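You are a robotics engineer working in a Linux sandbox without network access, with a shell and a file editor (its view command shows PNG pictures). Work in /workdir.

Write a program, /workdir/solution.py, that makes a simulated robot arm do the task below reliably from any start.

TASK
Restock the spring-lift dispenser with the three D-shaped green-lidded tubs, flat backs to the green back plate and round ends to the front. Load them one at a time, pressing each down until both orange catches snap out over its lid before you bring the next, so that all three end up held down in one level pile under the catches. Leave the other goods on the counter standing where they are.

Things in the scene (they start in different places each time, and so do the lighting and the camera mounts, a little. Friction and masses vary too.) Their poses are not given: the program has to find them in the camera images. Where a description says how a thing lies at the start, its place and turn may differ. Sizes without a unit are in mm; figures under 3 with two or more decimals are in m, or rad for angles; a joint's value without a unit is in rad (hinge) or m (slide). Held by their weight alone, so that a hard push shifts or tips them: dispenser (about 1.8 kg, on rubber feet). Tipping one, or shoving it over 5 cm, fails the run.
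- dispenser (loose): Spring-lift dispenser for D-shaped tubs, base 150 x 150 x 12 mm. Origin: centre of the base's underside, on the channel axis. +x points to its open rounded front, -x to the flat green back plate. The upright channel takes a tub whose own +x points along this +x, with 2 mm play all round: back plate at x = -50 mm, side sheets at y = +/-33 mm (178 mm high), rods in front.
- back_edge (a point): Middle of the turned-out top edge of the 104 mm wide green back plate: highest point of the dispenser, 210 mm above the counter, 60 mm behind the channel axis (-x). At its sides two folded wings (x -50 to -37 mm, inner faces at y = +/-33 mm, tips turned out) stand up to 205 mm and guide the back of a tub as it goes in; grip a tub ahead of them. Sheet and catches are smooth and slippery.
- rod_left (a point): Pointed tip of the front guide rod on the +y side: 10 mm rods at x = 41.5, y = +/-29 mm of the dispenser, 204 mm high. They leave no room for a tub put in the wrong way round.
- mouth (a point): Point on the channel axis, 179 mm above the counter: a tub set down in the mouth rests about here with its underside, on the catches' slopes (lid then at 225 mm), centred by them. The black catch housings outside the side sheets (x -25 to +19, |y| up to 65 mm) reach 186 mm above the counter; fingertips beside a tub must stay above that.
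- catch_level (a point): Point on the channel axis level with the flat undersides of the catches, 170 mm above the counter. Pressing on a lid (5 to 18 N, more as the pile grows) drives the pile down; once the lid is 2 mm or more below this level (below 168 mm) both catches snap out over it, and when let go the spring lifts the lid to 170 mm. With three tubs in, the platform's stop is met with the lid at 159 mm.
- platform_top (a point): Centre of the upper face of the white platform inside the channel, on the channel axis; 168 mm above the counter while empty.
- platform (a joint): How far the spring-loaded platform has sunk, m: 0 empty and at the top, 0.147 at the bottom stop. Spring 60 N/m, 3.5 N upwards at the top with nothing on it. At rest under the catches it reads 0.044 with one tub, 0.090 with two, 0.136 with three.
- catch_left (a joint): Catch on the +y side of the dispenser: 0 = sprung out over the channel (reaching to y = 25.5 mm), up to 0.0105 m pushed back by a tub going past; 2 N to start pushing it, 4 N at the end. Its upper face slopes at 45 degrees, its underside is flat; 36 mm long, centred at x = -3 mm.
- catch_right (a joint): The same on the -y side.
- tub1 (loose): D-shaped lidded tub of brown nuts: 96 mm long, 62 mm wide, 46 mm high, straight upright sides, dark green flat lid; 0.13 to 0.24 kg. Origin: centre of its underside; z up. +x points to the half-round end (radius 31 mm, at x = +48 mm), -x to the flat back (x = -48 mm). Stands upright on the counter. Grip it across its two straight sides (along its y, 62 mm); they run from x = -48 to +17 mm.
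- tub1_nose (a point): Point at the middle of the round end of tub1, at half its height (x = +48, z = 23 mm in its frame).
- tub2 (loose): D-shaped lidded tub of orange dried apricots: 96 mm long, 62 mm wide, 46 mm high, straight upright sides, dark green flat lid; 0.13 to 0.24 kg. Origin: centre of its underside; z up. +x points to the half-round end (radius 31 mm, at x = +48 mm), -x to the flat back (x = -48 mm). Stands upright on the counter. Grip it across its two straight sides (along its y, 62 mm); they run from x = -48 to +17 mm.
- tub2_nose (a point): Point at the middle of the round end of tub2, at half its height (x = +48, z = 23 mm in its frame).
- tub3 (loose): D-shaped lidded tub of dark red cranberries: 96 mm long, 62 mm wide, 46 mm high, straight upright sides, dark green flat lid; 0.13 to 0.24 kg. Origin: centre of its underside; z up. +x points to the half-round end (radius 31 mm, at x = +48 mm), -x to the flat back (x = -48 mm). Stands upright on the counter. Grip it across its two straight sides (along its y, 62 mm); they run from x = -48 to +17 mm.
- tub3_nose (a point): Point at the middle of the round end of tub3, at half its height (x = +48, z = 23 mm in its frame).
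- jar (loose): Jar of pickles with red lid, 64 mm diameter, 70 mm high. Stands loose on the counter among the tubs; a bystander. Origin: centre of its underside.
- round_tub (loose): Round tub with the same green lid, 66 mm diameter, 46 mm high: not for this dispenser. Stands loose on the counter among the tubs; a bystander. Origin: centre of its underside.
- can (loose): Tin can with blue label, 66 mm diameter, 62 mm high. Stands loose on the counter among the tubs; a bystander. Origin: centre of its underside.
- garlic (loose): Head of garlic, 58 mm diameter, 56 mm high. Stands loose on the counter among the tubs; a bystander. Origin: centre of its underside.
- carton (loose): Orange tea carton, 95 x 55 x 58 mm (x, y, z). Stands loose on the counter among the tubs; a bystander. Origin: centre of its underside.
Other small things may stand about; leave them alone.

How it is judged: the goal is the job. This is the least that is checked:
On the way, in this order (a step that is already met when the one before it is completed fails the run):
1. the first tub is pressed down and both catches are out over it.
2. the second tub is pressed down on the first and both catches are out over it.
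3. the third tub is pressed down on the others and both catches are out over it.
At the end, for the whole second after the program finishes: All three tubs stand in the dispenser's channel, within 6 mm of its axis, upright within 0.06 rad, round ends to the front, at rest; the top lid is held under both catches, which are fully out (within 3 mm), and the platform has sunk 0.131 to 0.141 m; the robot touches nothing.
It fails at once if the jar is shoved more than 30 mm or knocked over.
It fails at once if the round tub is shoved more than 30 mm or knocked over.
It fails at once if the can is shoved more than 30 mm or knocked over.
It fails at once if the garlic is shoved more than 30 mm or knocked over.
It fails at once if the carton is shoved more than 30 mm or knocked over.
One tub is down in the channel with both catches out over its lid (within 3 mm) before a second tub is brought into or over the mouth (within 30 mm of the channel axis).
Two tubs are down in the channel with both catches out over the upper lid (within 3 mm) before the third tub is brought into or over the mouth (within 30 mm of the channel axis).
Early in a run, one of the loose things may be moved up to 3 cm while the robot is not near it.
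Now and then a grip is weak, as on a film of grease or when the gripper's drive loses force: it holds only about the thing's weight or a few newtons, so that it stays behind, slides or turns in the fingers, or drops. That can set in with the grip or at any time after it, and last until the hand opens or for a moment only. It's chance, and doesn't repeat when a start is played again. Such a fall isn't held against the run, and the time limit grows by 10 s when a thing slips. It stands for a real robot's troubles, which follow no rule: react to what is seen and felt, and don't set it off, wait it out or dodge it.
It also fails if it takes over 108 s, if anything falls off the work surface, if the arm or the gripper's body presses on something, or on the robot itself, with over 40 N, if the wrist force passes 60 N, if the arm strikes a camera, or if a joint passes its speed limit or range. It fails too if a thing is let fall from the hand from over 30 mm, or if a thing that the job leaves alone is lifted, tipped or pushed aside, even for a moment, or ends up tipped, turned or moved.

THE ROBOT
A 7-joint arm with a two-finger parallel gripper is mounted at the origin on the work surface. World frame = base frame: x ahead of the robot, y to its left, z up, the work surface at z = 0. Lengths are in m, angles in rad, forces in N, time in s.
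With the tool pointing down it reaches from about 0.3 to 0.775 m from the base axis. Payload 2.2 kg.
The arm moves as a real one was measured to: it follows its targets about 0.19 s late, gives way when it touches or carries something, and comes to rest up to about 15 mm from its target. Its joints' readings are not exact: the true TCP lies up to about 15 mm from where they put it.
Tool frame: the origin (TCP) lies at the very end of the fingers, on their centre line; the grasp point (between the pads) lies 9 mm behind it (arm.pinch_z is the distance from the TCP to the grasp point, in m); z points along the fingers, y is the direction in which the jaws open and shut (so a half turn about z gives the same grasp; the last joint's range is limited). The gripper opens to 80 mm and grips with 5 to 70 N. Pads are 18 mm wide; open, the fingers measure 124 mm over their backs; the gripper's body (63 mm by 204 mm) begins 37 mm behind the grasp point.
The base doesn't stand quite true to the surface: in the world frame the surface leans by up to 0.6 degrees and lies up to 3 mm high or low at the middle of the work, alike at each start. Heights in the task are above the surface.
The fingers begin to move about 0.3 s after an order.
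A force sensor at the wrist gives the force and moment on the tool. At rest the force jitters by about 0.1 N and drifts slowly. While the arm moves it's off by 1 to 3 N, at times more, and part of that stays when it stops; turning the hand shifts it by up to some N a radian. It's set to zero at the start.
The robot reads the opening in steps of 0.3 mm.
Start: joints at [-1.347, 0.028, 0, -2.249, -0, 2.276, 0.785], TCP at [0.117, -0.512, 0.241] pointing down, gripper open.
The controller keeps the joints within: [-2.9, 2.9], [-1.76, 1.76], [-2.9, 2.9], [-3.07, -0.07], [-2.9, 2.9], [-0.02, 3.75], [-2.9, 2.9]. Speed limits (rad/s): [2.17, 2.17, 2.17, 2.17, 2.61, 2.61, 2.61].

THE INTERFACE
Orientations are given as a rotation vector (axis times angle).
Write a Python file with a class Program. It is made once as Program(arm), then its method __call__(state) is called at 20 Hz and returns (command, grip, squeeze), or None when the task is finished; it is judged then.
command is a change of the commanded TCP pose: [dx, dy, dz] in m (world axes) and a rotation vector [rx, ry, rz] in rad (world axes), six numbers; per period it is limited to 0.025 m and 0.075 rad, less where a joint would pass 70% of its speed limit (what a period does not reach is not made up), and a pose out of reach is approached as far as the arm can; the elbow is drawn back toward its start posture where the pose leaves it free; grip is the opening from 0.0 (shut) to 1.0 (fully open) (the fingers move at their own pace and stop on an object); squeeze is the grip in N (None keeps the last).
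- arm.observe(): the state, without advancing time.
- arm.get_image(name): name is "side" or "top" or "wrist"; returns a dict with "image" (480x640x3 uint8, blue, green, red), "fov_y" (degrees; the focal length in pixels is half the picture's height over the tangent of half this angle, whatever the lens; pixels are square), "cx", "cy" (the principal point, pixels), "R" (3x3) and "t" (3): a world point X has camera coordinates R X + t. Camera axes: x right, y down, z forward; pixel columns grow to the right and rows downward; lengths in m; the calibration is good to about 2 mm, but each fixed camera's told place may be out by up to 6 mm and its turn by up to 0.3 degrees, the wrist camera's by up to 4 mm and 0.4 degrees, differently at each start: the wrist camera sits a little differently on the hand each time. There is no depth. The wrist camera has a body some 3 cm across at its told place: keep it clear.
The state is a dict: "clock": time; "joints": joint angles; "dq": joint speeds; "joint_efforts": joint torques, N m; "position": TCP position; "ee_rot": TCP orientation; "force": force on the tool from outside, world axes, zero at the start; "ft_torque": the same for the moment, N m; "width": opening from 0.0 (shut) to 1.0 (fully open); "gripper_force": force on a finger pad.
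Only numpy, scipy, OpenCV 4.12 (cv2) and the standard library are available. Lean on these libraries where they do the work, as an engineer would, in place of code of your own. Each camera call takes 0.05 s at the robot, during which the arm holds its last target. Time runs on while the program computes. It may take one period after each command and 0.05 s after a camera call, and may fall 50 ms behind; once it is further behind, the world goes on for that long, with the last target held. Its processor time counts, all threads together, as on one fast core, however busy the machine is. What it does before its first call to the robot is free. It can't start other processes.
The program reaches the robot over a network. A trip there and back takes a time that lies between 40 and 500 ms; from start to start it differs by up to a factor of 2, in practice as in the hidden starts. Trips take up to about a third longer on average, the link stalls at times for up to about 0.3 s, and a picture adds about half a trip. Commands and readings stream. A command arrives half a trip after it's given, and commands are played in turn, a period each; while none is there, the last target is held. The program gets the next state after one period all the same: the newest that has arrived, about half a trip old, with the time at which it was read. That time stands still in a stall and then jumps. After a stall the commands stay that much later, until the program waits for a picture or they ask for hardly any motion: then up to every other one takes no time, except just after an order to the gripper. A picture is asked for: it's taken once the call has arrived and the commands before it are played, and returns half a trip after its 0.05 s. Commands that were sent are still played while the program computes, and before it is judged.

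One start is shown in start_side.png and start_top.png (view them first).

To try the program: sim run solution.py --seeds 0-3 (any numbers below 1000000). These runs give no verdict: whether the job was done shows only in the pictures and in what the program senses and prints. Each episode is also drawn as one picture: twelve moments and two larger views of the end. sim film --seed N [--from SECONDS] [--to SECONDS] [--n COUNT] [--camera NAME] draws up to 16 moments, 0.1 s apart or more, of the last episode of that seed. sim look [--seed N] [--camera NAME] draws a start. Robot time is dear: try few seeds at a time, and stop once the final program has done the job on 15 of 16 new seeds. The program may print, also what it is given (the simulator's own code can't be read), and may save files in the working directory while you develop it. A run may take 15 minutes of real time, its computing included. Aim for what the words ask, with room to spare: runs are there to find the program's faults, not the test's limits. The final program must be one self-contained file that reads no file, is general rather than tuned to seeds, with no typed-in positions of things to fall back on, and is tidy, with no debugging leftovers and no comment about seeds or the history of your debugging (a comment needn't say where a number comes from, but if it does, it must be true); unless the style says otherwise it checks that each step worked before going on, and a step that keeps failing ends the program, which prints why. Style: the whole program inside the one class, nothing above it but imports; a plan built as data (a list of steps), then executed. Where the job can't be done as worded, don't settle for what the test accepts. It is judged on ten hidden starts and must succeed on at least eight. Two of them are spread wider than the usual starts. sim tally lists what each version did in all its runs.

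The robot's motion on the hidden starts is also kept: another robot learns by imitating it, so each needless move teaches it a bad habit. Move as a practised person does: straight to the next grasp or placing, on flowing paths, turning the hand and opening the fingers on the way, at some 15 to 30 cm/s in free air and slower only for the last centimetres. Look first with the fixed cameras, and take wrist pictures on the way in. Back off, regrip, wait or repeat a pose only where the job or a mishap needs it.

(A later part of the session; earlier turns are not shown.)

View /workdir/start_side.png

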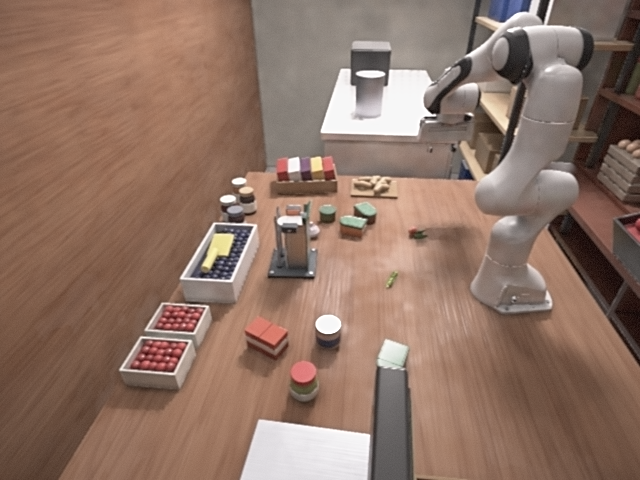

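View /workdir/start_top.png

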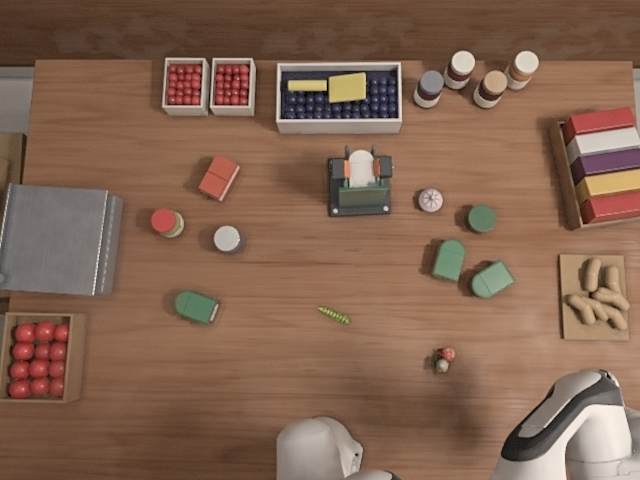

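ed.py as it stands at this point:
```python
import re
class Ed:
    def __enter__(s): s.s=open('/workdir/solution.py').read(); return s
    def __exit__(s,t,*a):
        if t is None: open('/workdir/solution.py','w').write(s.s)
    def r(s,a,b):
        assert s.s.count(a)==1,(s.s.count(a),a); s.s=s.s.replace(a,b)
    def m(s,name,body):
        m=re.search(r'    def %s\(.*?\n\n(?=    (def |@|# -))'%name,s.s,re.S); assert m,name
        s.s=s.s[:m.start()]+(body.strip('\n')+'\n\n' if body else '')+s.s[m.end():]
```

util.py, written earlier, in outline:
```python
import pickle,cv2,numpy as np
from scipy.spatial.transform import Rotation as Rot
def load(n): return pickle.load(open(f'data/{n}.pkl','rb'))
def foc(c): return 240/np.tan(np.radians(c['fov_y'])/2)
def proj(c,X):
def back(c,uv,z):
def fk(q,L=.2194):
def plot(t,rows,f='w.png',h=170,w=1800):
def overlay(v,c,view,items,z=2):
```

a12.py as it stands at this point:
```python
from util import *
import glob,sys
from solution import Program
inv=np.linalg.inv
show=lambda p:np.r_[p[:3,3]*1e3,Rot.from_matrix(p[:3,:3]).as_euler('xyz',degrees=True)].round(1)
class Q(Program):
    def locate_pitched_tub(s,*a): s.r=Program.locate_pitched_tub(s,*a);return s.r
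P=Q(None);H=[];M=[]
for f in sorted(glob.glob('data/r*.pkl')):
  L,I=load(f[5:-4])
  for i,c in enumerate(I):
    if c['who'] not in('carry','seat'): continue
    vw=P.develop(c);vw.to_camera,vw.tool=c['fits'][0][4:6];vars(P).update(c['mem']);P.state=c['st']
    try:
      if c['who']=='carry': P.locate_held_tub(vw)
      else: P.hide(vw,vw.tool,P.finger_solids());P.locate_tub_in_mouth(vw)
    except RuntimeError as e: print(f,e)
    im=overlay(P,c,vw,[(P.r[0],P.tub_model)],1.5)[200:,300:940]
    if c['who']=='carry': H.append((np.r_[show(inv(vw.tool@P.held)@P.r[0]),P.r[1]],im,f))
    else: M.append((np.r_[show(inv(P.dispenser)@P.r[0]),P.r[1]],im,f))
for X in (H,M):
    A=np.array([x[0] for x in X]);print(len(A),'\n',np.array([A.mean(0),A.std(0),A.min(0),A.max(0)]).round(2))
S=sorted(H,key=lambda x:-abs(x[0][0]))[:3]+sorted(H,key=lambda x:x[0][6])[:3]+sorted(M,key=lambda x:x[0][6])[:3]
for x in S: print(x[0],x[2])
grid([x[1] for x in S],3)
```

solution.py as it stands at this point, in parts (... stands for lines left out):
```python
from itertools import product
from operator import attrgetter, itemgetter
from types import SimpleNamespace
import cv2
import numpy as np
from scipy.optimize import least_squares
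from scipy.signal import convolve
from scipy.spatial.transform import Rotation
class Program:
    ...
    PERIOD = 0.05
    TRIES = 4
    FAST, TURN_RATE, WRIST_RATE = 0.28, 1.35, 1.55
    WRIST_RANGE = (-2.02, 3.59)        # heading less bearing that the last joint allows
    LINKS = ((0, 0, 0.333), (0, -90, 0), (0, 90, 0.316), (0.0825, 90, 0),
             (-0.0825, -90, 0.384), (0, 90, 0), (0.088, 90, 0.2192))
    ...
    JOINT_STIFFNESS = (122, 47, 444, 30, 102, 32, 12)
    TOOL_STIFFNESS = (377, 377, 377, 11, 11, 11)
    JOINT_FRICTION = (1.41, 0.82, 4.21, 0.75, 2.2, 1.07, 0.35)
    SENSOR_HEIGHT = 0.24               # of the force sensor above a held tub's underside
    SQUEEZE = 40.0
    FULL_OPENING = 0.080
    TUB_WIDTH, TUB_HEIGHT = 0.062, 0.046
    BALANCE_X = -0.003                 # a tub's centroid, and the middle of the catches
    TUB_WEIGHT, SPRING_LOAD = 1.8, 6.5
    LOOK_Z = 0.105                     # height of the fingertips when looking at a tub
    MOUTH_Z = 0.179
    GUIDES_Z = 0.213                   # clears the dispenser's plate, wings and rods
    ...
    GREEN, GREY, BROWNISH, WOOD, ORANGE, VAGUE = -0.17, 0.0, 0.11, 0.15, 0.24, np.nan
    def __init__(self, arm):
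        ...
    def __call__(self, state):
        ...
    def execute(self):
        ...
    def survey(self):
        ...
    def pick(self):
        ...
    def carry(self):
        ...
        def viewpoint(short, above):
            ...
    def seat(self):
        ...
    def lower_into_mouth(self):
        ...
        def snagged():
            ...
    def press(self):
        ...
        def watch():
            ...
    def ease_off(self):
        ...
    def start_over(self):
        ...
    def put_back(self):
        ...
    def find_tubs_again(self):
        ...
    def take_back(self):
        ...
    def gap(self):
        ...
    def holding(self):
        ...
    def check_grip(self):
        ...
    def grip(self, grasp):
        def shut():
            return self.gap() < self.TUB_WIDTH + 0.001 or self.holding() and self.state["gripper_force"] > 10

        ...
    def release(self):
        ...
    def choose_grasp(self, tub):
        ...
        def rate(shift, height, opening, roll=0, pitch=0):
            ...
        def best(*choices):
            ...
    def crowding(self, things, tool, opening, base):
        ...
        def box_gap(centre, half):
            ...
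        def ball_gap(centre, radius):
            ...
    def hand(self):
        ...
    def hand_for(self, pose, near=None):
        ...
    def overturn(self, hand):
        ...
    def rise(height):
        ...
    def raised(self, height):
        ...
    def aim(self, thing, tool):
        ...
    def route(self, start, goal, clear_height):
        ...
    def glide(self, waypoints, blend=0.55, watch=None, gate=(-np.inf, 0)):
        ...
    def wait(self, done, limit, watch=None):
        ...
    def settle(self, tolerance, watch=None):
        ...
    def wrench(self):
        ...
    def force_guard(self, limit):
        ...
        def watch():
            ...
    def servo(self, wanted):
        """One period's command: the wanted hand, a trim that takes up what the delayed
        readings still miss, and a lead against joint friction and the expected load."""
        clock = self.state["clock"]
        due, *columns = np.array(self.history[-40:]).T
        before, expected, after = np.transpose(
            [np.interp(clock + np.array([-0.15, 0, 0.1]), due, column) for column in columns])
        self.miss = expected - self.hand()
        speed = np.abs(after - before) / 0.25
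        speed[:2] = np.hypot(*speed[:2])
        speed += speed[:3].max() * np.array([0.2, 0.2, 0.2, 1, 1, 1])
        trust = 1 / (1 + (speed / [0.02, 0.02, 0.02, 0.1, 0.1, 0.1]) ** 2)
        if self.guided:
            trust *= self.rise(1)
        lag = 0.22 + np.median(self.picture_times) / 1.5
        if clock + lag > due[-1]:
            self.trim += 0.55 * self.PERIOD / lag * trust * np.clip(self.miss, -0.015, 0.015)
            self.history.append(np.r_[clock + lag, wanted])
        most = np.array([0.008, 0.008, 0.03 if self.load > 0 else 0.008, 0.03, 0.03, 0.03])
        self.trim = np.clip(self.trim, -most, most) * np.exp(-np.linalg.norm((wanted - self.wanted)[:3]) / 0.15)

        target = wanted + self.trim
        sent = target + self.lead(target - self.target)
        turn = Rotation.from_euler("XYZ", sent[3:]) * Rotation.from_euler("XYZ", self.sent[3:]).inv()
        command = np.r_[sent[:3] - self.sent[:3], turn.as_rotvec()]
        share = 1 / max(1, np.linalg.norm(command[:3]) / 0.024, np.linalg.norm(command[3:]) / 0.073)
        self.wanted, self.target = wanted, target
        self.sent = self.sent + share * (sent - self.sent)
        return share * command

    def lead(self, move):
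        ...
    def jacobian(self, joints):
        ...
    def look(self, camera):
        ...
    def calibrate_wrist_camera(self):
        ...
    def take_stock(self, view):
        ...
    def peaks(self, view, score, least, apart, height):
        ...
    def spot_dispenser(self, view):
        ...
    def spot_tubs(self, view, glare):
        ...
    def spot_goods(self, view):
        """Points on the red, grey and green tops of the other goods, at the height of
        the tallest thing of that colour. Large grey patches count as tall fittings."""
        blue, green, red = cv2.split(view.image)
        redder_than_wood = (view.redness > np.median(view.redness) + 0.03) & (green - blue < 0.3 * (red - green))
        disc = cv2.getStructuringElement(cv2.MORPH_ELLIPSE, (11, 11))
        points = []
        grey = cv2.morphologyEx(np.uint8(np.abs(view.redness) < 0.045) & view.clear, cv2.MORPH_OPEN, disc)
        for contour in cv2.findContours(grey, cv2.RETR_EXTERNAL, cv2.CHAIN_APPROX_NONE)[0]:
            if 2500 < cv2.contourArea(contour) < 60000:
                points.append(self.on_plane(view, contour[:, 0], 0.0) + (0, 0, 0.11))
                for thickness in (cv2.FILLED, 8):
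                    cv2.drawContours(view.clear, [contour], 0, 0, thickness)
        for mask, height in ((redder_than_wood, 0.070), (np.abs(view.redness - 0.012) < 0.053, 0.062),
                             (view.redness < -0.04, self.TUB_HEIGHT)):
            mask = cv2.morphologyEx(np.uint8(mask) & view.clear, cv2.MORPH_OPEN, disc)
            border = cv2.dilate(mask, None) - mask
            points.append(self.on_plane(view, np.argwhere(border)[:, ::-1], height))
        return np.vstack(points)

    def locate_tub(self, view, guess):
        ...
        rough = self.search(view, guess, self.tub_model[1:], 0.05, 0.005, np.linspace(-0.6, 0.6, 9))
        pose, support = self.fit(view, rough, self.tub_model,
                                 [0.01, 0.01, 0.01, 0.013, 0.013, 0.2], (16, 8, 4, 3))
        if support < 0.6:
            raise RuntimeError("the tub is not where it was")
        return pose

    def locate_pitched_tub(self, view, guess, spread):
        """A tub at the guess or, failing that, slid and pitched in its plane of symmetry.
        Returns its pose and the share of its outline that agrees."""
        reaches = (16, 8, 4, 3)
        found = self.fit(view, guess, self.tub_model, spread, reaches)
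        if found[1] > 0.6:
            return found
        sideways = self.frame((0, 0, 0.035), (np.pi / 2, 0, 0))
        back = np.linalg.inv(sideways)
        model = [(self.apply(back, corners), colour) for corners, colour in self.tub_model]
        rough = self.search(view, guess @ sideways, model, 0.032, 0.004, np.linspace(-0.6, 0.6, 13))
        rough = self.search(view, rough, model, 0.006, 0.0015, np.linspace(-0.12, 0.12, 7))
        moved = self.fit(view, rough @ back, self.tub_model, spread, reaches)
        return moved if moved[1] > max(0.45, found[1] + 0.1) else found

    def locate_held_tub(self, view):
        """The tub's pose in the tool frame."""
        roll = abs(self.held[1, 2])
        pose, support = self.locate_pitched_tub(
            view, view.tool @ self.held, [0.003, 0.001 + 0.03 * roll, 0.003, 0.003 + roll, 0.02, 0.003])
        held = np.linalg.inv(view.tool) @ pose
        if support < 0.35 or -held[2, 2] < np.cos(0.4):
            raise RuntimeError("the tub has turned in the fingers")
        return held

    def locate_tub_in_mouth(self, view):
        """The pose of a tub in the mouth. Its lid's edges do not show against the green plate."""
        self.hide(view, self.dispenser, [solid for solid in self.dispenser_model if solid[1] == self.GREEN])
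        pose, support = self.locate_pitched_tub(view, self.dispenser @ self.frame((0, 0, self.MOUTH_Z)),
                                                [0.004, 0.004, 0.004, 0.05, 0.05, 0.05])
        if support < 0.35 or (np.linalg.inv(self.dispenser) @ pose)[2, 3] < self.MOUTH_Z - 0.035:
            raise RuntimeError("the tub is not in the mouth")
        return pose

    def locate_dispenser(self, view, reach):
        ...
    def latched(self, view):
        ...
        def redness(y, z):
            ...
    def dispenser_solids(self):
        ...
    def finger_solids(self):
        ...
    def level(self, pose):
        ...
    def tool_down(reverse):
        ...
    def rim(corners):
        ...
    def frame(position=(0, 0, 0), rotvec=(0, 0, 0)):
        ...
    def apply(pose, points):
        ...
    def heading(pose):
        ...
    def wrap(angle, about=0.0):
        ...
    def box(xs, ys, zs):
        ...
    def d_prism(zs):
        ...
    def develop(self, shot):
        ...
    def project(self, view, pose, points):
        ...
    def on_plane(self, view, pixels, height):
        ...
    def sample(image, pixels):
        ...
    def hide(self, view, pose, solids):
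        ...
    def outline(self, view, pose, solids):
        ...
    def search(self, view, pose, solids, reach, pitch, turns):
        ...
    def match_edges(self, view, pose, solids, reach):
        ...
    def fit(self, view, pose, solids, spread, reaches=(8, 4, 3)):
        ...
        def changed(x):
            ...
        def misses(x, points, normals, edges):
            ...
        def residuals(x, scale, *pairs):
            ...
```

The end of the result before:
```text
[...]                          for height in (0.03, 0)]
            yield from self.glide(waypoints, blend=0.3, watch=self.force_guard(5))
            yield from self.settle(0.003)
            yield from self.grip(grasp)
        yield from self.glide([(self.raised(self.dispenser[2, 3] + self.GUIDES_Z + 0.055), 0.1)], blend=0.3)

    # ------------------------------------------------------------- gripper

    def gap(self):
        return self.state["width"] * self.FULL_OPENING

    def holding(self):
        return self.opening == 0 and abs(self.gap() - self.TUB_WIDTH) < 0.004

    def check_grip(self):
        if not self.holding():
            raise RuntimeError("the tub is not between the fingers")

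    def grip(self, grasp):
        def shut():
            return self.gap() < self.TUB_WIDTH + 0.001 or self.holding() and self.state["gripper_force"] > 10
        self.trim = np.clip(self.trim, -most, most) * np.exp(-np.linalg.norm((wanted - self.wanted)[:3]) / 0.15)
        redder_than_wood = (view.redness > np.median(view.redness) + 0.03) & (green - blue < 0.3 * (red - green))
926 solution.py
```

```bash
cd /workdir; python3 - <<'E'
from ed import Ed
with Ed() as e:
    e.r('def locate_pitched_tub(self, view, guess, spread):','def locate_pitched_tub(self, view, guess, spread, enough):')
    e.r('''"""A tub at the guess or, failing that, slid and pitched in its plane of symmetry.
        Returns its pose and the share of its outline that agrees."""''','''"""A tub's pose, and the share of its outline that agrees. If that is not `enough`
        near the guess, the tub is sought slid and pitched in its plane of symmetry."""''')
    e.r('if found[1] > 0.6:','if found[1] > enough:')
    e.r('''        pose, support = self.locate_pitched_tub(
            view, view.tool @ self.held, [0.003, 0.001 + 0.03 * roll, 0.003, 0.003 + roll, 0.02, 0.003])''','''        spread = [0.003, 0.001 + 0.03 * roll, 0.003, 0.003 + roll, 0.02, 0.003]
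        pose, support = self.locate_pitched_tub(view, view.tool @ self.held, spread, 0.65)''')
    e.r('[0.004, 0.004, 0.004, 0.05, 0.05, 0.05])','[0.004, 0.004, 0.004, 0.05, 0.05, 0.05], 0.45)')
    e.r('''        self.trim = np.clip(self.trim, -most, most) * np.exp(-np.linalg.norm((wanted - self.wanted)[:3]) / 0.15)
''','''        travel = np.linalg.norm((wanted - self.wanted)[:3])
        self.trim = np.clip(self.trim, -most, most) * np.exp(-travel / 0.15)
''')
    e.r('redder_than_wood = (','reddish = (');e.r('((redder_than_wood,','((reddish,')
    e.r('''            return self.gap() < self.TUB_WIDTH + 0.001 or self.holding() and self.state["gripper_force"] > 10''','''            squeezing = self.holding() and self.state["gripper_force"] > 10
            return squeezing or self.gap() < self.TUB_WIDTH + 0.001''')
    e.r('''    LINKS = (''','''
    # Length, twist in degrees and offset of each link, the last one up to the fingertips.
    LINKS = (''')
E
cat > a13.py <<'E'
from util import *
import glob
from solution import Program
inv=np.linalg.inv;P=Program(None);rg=np.random.default_rng(0);H=[];D=[];T=[]
for f in sorted(glob.glob('data/r*.pkl')):
  L,I=load(f[5:-4])
  for c in I:
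    if c['who'] not in('carry','pick'): continue
    vw=P.develop(c);vw.to_camera,vw.tool=c['fits'][0][4:6];vars(P).update(c['mem']);P.state=c['st']
    a=rg.uniform(0,7);sh=P.frame((.042*np.cos(a),.042*np.sin(a),0),(0,0,rg.uniform(-.15,.15)));ref=c['fits'][-1][1]
    if c['who']=='pick':
        P.hide(vw,vw.tool,P.finger_solids())
        try: T.append(np.linalg.norm((P.locate_tub(vw,P.level(ref)@sh)-ref)@[0,0,.03,1])*1e3)
        except RuntimeError: T.append(-1)
        continue
    h=P.locate_held_tub(vw);P.held=P.frame((rg.uniform(-4,4),0,rg.uniform(-12,0)*1)*np.ones(3)/1e3,(0,rg.uniform(-.25,.25),0))@h
    try: H.append(np.linalg.norm((P.locate_held_tub(vw)-h)[:3,3])*1e3)
    except RuntimeError: H.append(-1)
    P.hide(vw,vw.tool@h,P.tub_model);P.hide(vw,vw.tool,P.finger_solids());P.dispenser=P.level(ref)@sh
    try: D.append(np.linalg.norm((P.locate_dispenser(vw,.055)-ref)@[0,0,.19,1])*1e3)
    except RuntimeError: D.append(-1)
for X in(H,D,T): print(np.sort(X).round(1))
E
export OMP_NUM_THREADS=1; python3 a12.py | sed -n 6,10p; python3 a13.py
```

```text
51 
 [[ -0.53   1.18 176.32   1.02  -0.38   0.2    0.82]
 [  0.84   0.81   1.69   1.47   1.06   0.52   0.1 ]
 [ -2.3   -0.4  172.3   -2.2   -2.1   -0.7    0.53]
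 [  1.7    2.9  181.1    4.6    1.3    1.4    0.98]]
[-1.  -1.   0.   0.   0.1  0.1  0.1  0.1  0.2  0.2  0.2  0.2  0.2  0.2  0.3  0.3  0.4  0.4  0.4  0.4  0.4  0.4  0.5  0.6  0.6  0.6  0.7  0.7  0.7  0.8  0.9  1.   1.
  1.2  1.3  1.3  1.5  1.6  2.7  3.3  3.4  3.4  3.7  4.5  5.4  5.5  5.8  6.   7.5  7.7  9.3]
[0.  0.  0.  0.  0.  0.  0.  0.  0.  0.  0.  0.  0.  0.  0.  0.  0.  0.  0.  0.  0.  0.  0.  0.  0.  0.  0.  0.  0.  0.  0.  0.  0.  0.1 0.1 0.1 0.1 0.1 0.1 0.1 0.1 0.1
 0.1 0.1 0.1 0.1 0.1 0.1 0.1 0.1 0.3]
[0.  0.  0.  0.  0.  0.  0.  0.  0.  0.  0.  0.  0.  0.  0.  0.  0.  0.  0.  0.  0.  0.  0.  0.  0.  0.  0.  0.1 0.1 0.1 0.1 0.1 0.1 0.1 0.1 0.1 0.1 0.1 0.1 0.1 0.1 0.2
 0.2 0.2 0.2 0.3 0.3 0.3 0.4 0.4 0.5 0.5 0.5 0.6 0.7 1.2 1.6]
```

```bash
cd /workdir; python3 - <<'E'
from ed import Ed
with Ed() as e:
    e.r('''        if found[1] > enough:
''','''        near = np.linalg.norm((found[0] - guess)[:3, 3]) < 0.008
        if near and found[1] > enough:
''')
    e.r('''        moved = self.fit(view, rough @ back, self.tub_model, spread, reaches)
        return moved if moved[1] > max(0.45, found[1] + 0.1) else found
''','''        looser = np.multiply(spread, (3, 1, 3, 1, 5, 1))
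        moved = max((self.fit(view, start, self.tub_model, looser, (*reaches, 3))
                     for start in (rough @ back, found[0])), key=itemgetter(1))
        return moved if moved[1] > max(0.45, found[1] + 0.1 * near) else found
''')
    e.r('spread, 0.65)','spread, 0.68)')
E
export OMP_NUM_THREADS=1; python3 a12.py | sed -n 1,10p; python3 a13.py | head -2; unset OMP_NUM_THREADS
sim run solution.py --seeds 200-207 | grep -v 'printed'; sim tally | tail -2
```

```text
51 
 [[ 0.02 -0.12  0.51 -0.02  0.13 -0.    0.78]
 [ 2.18  0.29  1.22  0.46  0.98  0.07  0.09]
 [-3.9  -1.4  -2.6  -2.9  -2.   -0.3   0.55]
 [ 3.9   0.5   2.8   1.5   2.6   0.1   0.95]]
51 
 [[ -0.53   1.18 176.32   1.02  -0.38   0.2    0.82]
 [  0.84   0.81   1.69   1.47   1.06   0.52   0.1 ]
 [ -2.3   -0.4  172.3   -2.2   -2.1   -0.7    0.53]
 [  1.7    2.9  181.1    4.6    1.3    1.4    0.98]]
[-1.   0.   0.   0.   0.1  0.1  0.1  0.1  0.1  0.1  0.1  0.1  0.1  0.1  0.2  0.2  0.2  0.2  0.2  0.2  0.3  0.3  0.3  0.3  0.4  0.4  0.4  0.4  0.4  0.5  0.5  0.6  0.6
  0.7  0.7  0.7  0.9  1.   1.1  1.3  1.3  1.5  2.7  3.   3.7  5.4  5.5  5.8  6.   6.   6.1]
seed 200: ran (46.24 s, 1.33 s of it while the program computed)
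  peaks (forces smoothed over 0.04 s; joint_speed as a share of its limit): {'wrist_N': 16.53, 'joint_speed': 0.39}
    All three tubs are held under the catches.
seed 201: ran (48.91 s, 1.19 s of it while the program computed)
  peaks (forces smoothed over 0.04 s; joint_speed as a share of its limit): {'wrist_N': 14.2, 'joint_speed': 0.48}
    All three tubs are held under the catches.
seed 202: ran (45.33 s, 1.19 s of it while the program computed)
  peaks (forces smoothed over 0.04 s; joint_speed as a share of its limit): {'wrist_N': 13.23, 'joint_speed': 0.6}
    All three tubs are held under the catches.
seed 203: ran (49.18 s, 1.44 s of it while the program computed)
  peaks (forces smoothed over 0.04 s; joint_speed as a share of its limit): {'wrist_N': 14.33, 'joint_speed': 0.59}
    All three tubs are held under the catches.
seed 204: ran (49.07 s, 1.21 s of it while the program computed)
  peaks (forces smoothed over 0.04 s; joint_speed as a share of its limit): {'wrist_N': 16.75, 'joint_speed': 0.59}
    All three tubs are held under the catches.
seed 205: ran (47.64 s, 1.25 s of it while the program computed)
  peaks (forces smoothed over 0.04 s; joint_speed as a share of its limit): {'wrist_N': 16.66, 'joint_speed': 0.43}
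    All three tubs are held under the catches.
seed 206: ran (48.18 s, 1.22 s of it while the program computed)
  peaks (forces smoothed over 0.04 s; joint_speed as a share of its limit): {'wrist_N': 15.96, 'joint_speed': 0.6}
    All three tubs are held under the catches.
seed 207: ran (48.25 s, 1.49 s of it while the program computed)
  peaks (forces smoothed over 0.04 s; joint_speed as a share of its limit): {'wrist_N': 16.4, 'joint_speed': 0.6}
    All three tubs are held under the catches.
seed 200 drawn, picture: /workdir/pics/film_49_200.png
seed 201 drawn, picture: /workdir/pics/film_49_201.png
seed 202 drawn, picture: /workdir/pics/film_49_202.png
seed 203 drawn, picture: /workdir/pics/film_49_203.png
seed 204 drawn, picture: /workdir/pics/film_49_204.png
seed 205 drawn, picture: /workdir/pics/film_49_205.png
seed 206 drawn, picture: /workdir/pics/film_49_206.png
seed 207 drawn, picture: /workdir/pics/film_49_207.png
8 run
version 9, dev.py: 4 runs, on seeds 6,101-102,107; peak wrist force 24 N, highest fall 1 mm, largest shift of a thing to be left alone 0 mm
version 10, solution.py as it stands: 8 runs, on seeds 200-207; peak wrist force 17 N, highest fall 1 mm, largest shift of a thing to be left alone 0 mm
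```

```bash
cd /workdir; sim run solution.py --seeds 208-215 | grep -v 'printed\|drawn'; sim tally | tail -1; python3 -c "
from util import *
import glob
W=[];T=[]
for s in range(200,216):
    im=cv2.imread(sorted(glob.glob(f'pics/film_*_{s}.png'))[-1])[675:]
    for X,a in((W,im[:,:600]),(T,im[:,600:])): X.append(cv2.putText(cv2.resize(a,(480,360)),str(s),(400,25),0,.7,(0,255,255),2))
grid(W,4);grid(T,4,'m0.png')"; sed -n '330,$p' solution.py | grep -n '#\|print'
```

View /workdir/w.png

View /workdir/m0.png

```text
seed 208: ran (45.66 s, 1.25 s of it while the program computed)
  peaks (forces smoothed over 0.04 s; joint_speed as a share of its limit): {'wrist_N': 15.77, 'joint_speed': 0.57}
    All three tubs are held under the catches.
seed 209: ran (52.37 s, 1.46 s of it while the program computed)
  peaks (forces smoothed over 0.04 s; joint_speed as a share of its limit): {'wrist_N': 16.85, 'joint_speed': 0.56}
    Could not carry tub 3: the tub is not between the fingers. Trying again.
    All three tubs are held under the catches.
seed 210: ran (46.45 s, 1.32 s of it while the program computed)
  peaks (forces smoothed over 0.04 s; joint_speed as a share of its limit): {'wrist_N': 18.62, 'joint_speed': 0.59}
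    All three tubs are held under the catches.
seed 211: ran (50.7 s, 1.25 s of it while the program computed)
  peaks (forces smoothed over 0.04 s; joint_speed as a share of its limit): {'wrist_N': 13.14, 'joint_speed': 0.6}
    All three tubs are held under the catches.
seed 212: ran (45.9 s, 1.42 s of it while the program computed)
  peaks (forces smoothed over 0.04 s; joint_speed as a share of its limit): {'wrist_N': 12.91, 'joint_speed': 0.61}
    All three tubs are held under the catches.
seed 213: ran (50.79 s, 1.27 s of it while the program computed)
  peaks (forces smoothed over 0.04 s; joint_speed as a share of its limit): {'wrist_N': 15.47, 'joint_speed': 0.6}
    All three tubs are held under the catches.
seed 214: ran (57.17 s, 1.51 s of it while the program computed)
  peaks (forces smoothed over 0.04 s; joint_speed as a share of its limit): {'wrist_N': 14.96, 'joint_speed': 0.61}
    Could not carry tub 3: the tub is not between the fingers. Trying again.
    All three tubs are held under the catches.
seed 215: ran (46.99 s, 1.28 s of it while the program computed)
  peaks (forces smoothed over 0.04 s; joint_speed as a share of its limit): {'wrist_N': 16.59, 'joint_speed': 0.6}
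    All three tubs are held under the catches.
8 run
version 10, solution.py as it stands: 16 runs, on seeds 200-215; peak wrist force 19 N, highest fall 8 mm, largest shift of a thing to be left alone 0 mm
63:        # The sixth joint's housing stands out towards the base and to the robot's left.
80:    # -------------------------------------------------------------- motion
228:    # ------------------------------------------------------ finding things
241:            if not self.holding():     # a held tub's lid stands in front of the fingers
403:    # -------------------------------------------------------------- models
408:        solids = [(box((-73.5, 73.5), (-73.5, 73.5), (2, 12)), self.GREY),     # base
409:                  (box((-51, -50), plate, (12, 168)), self.GREEN),             # back plate, lower part
410:                  (box((-50, 20), (-35, 35), (12, 168)), self.VAGUE),          # side sheets
411:                  (self.d_prism((164, 170)), self.VAGUE),                      # platform or top lid
412:                  (box((-28, 22), (-35, 35), [168]), self.GREY),               # its part by the catches
413:                  (box((-51, -50), plate, (168, 204)), self.GREEN)]            # back plate, upper part
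417:                    (box((37, 46), (24, 34), (12, 204)), self.VAGUE),          # rod
418:                    (box((-50, -37), (33, 42), (178, 205)), self.VAGUE)]       # wing
443:        """Points round a solid's footprint, at the height of its top."""
448:    # ------------------------------------------------------------ geometry
480:    # -------------------------------------------------------------- vision
```

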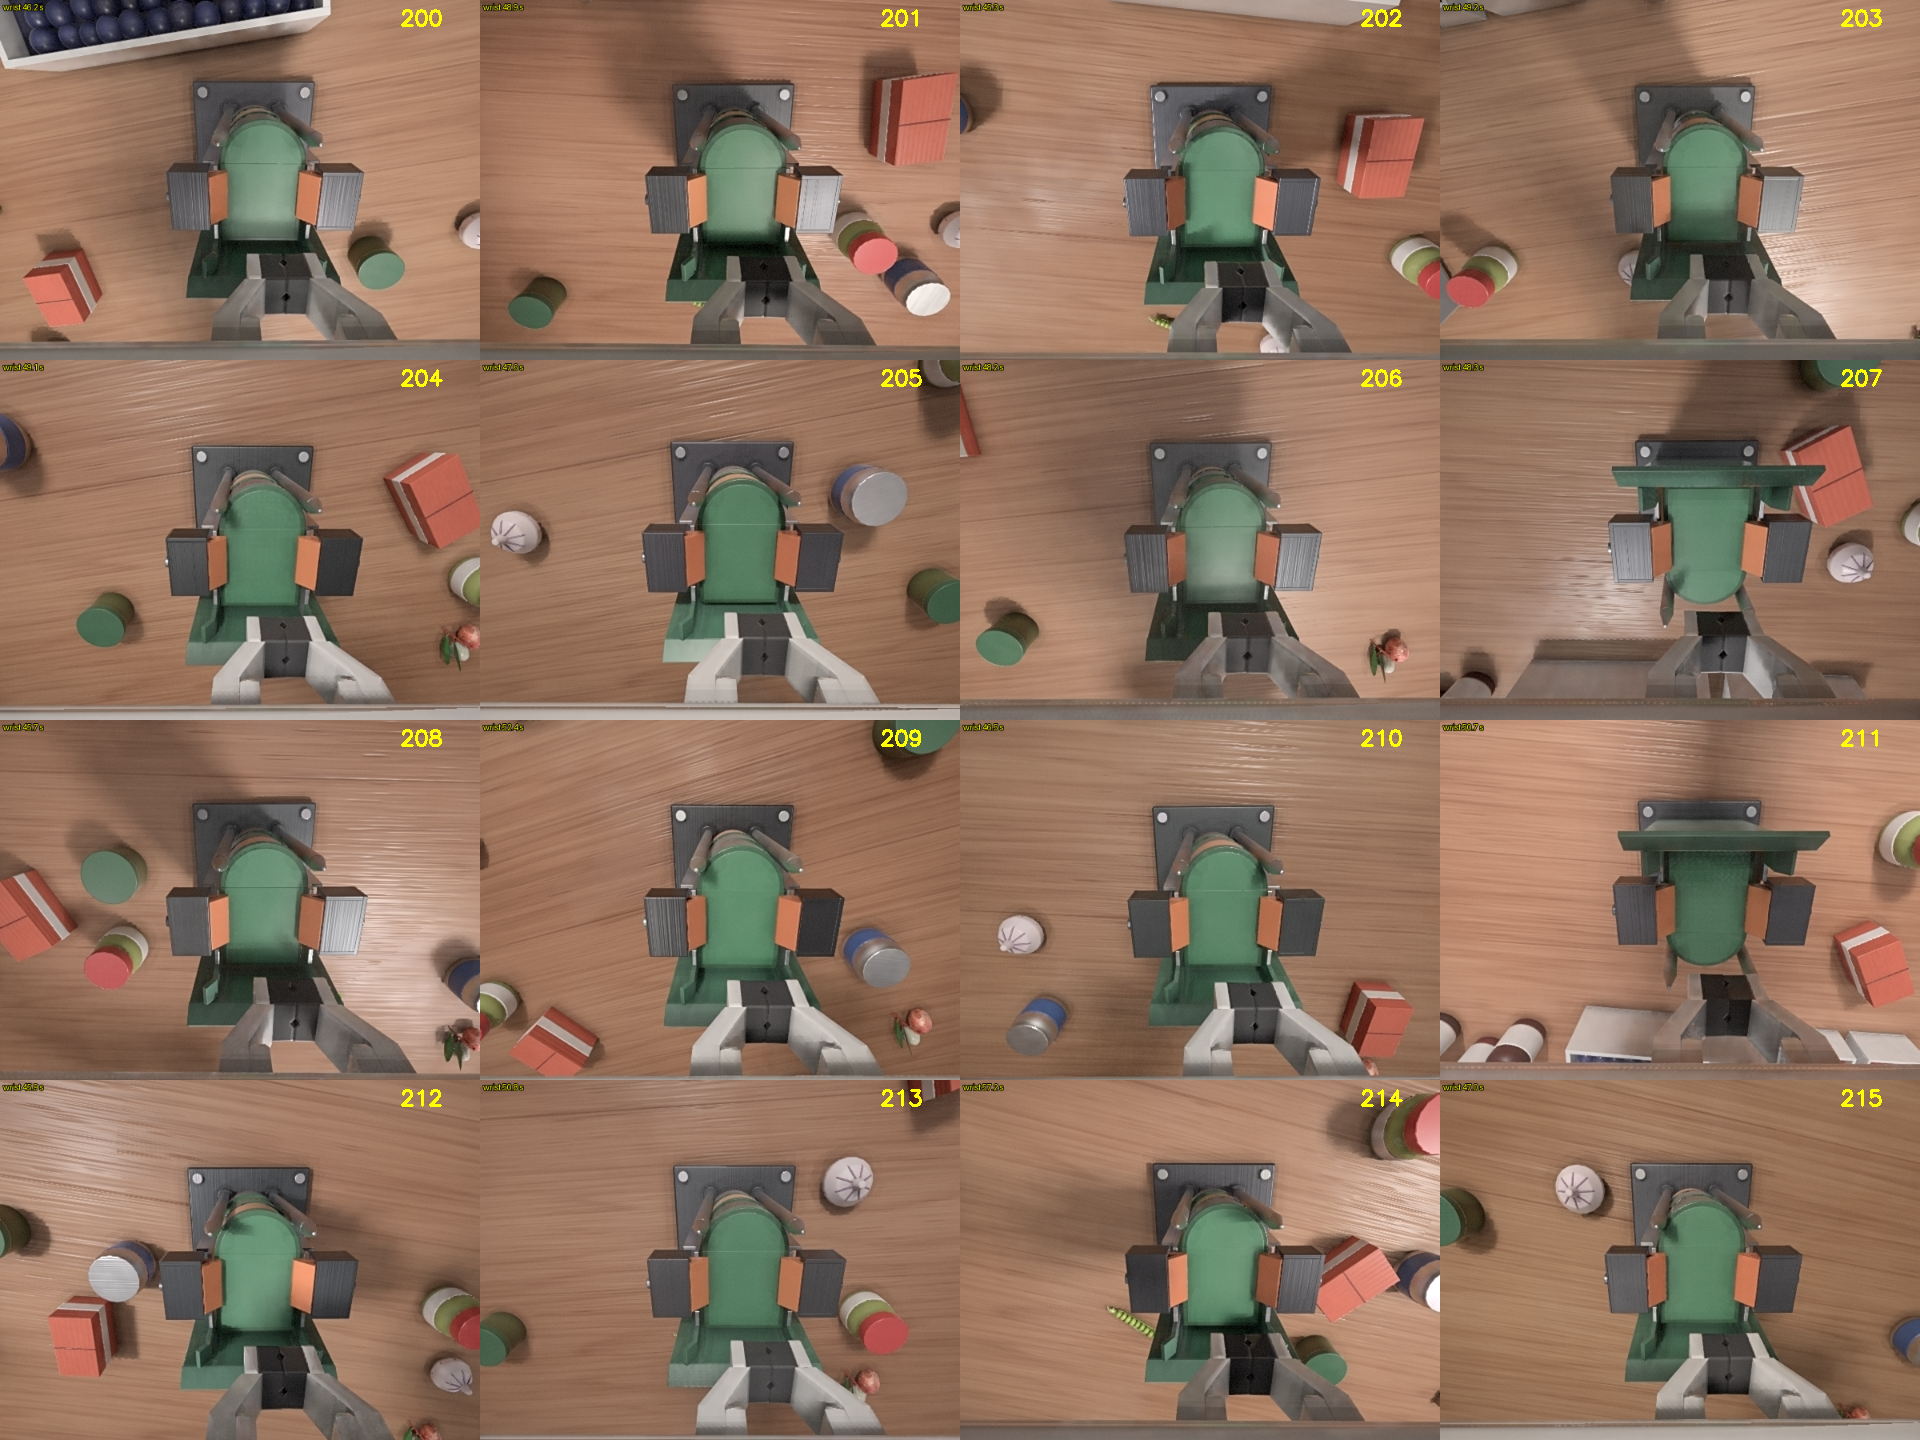

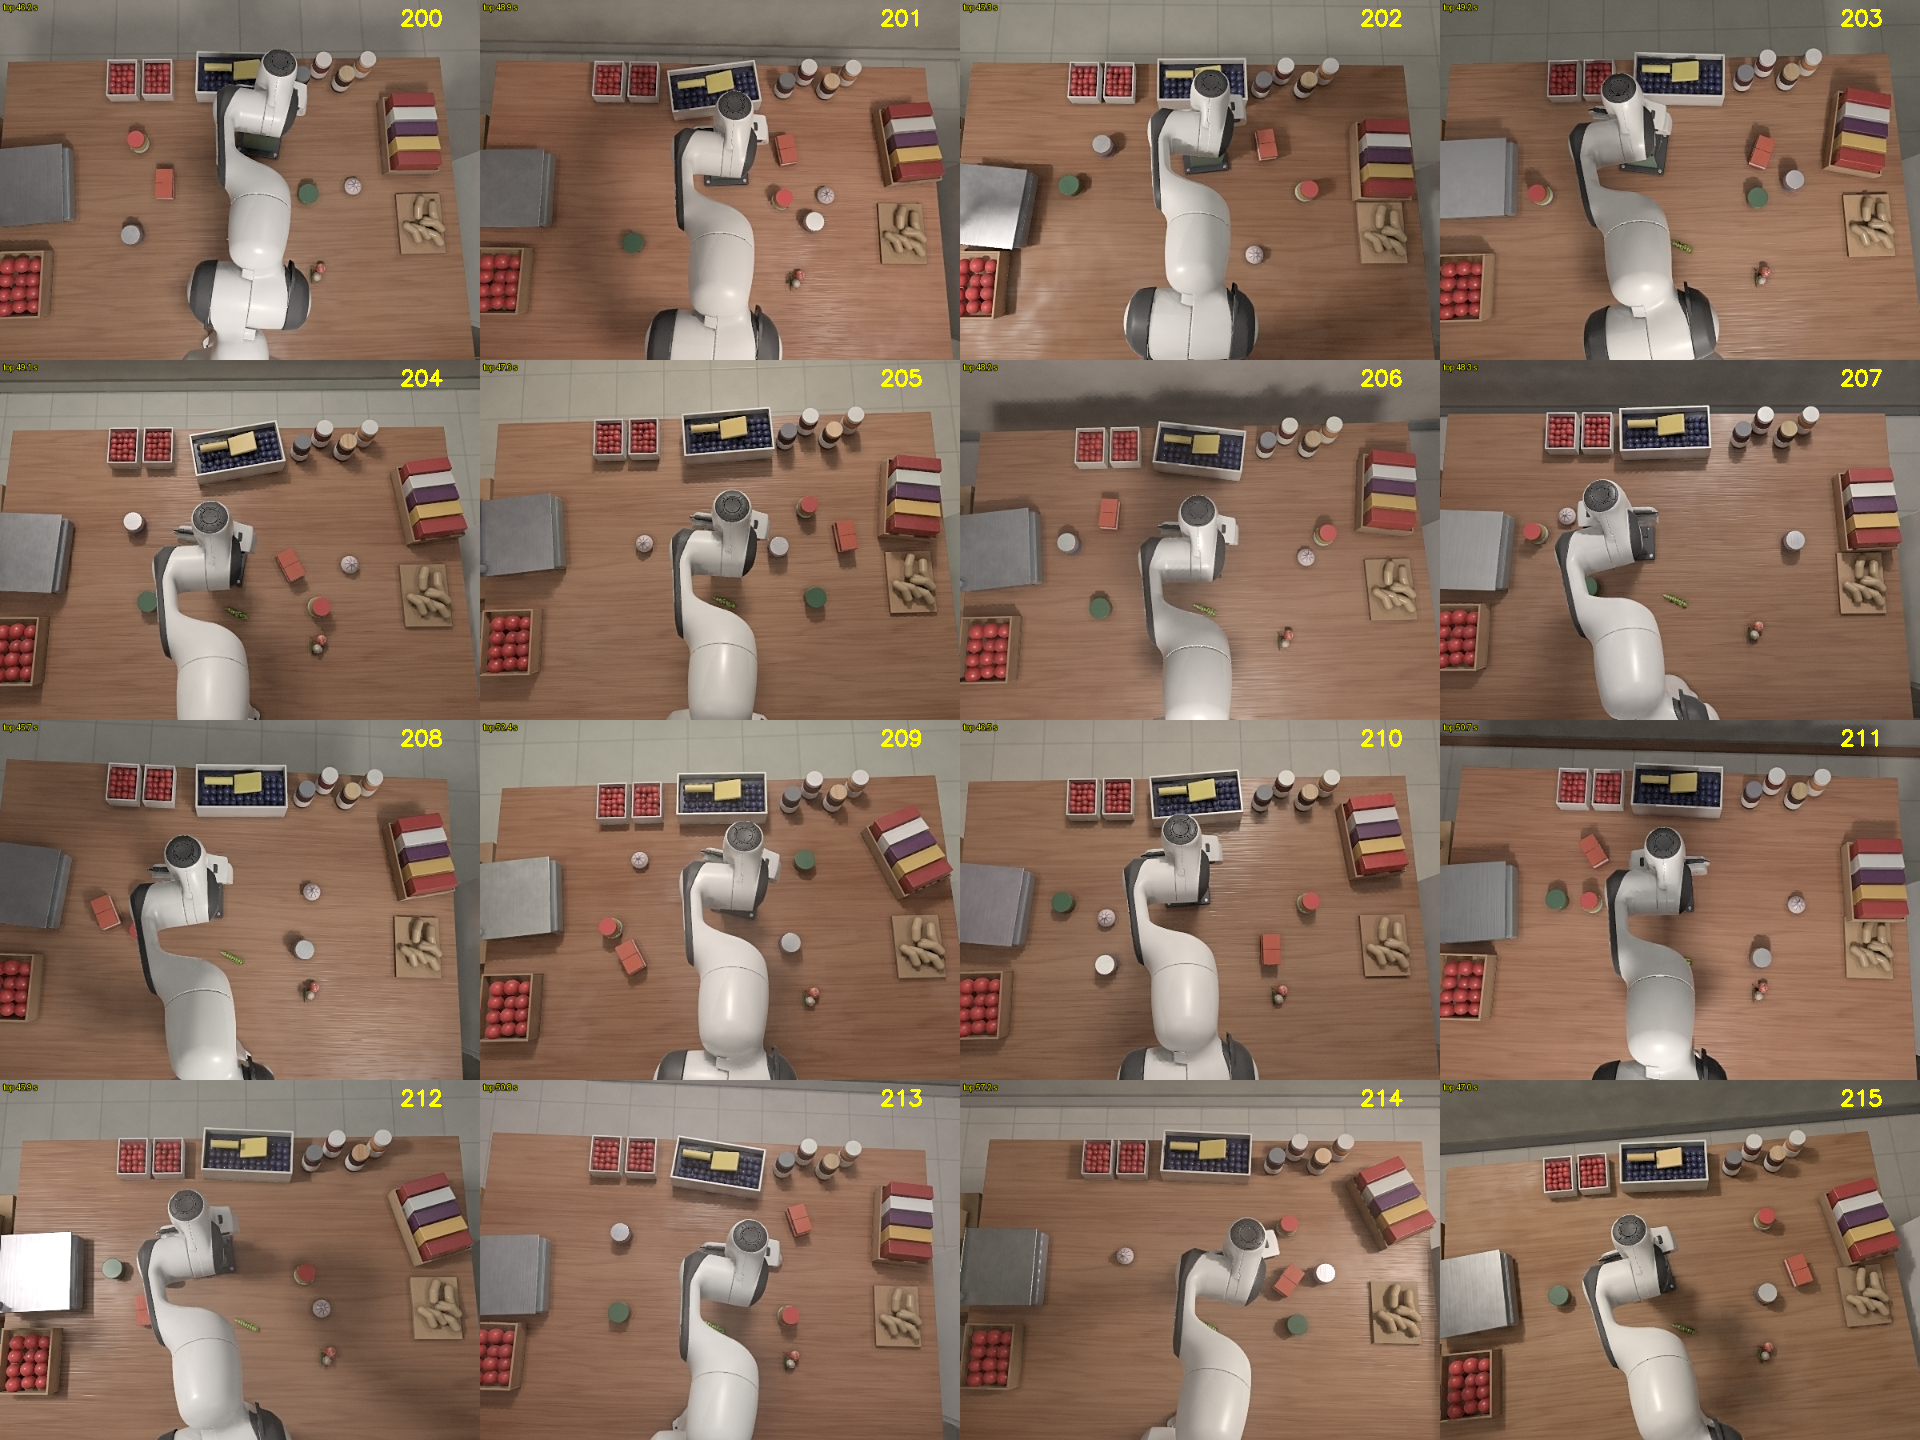

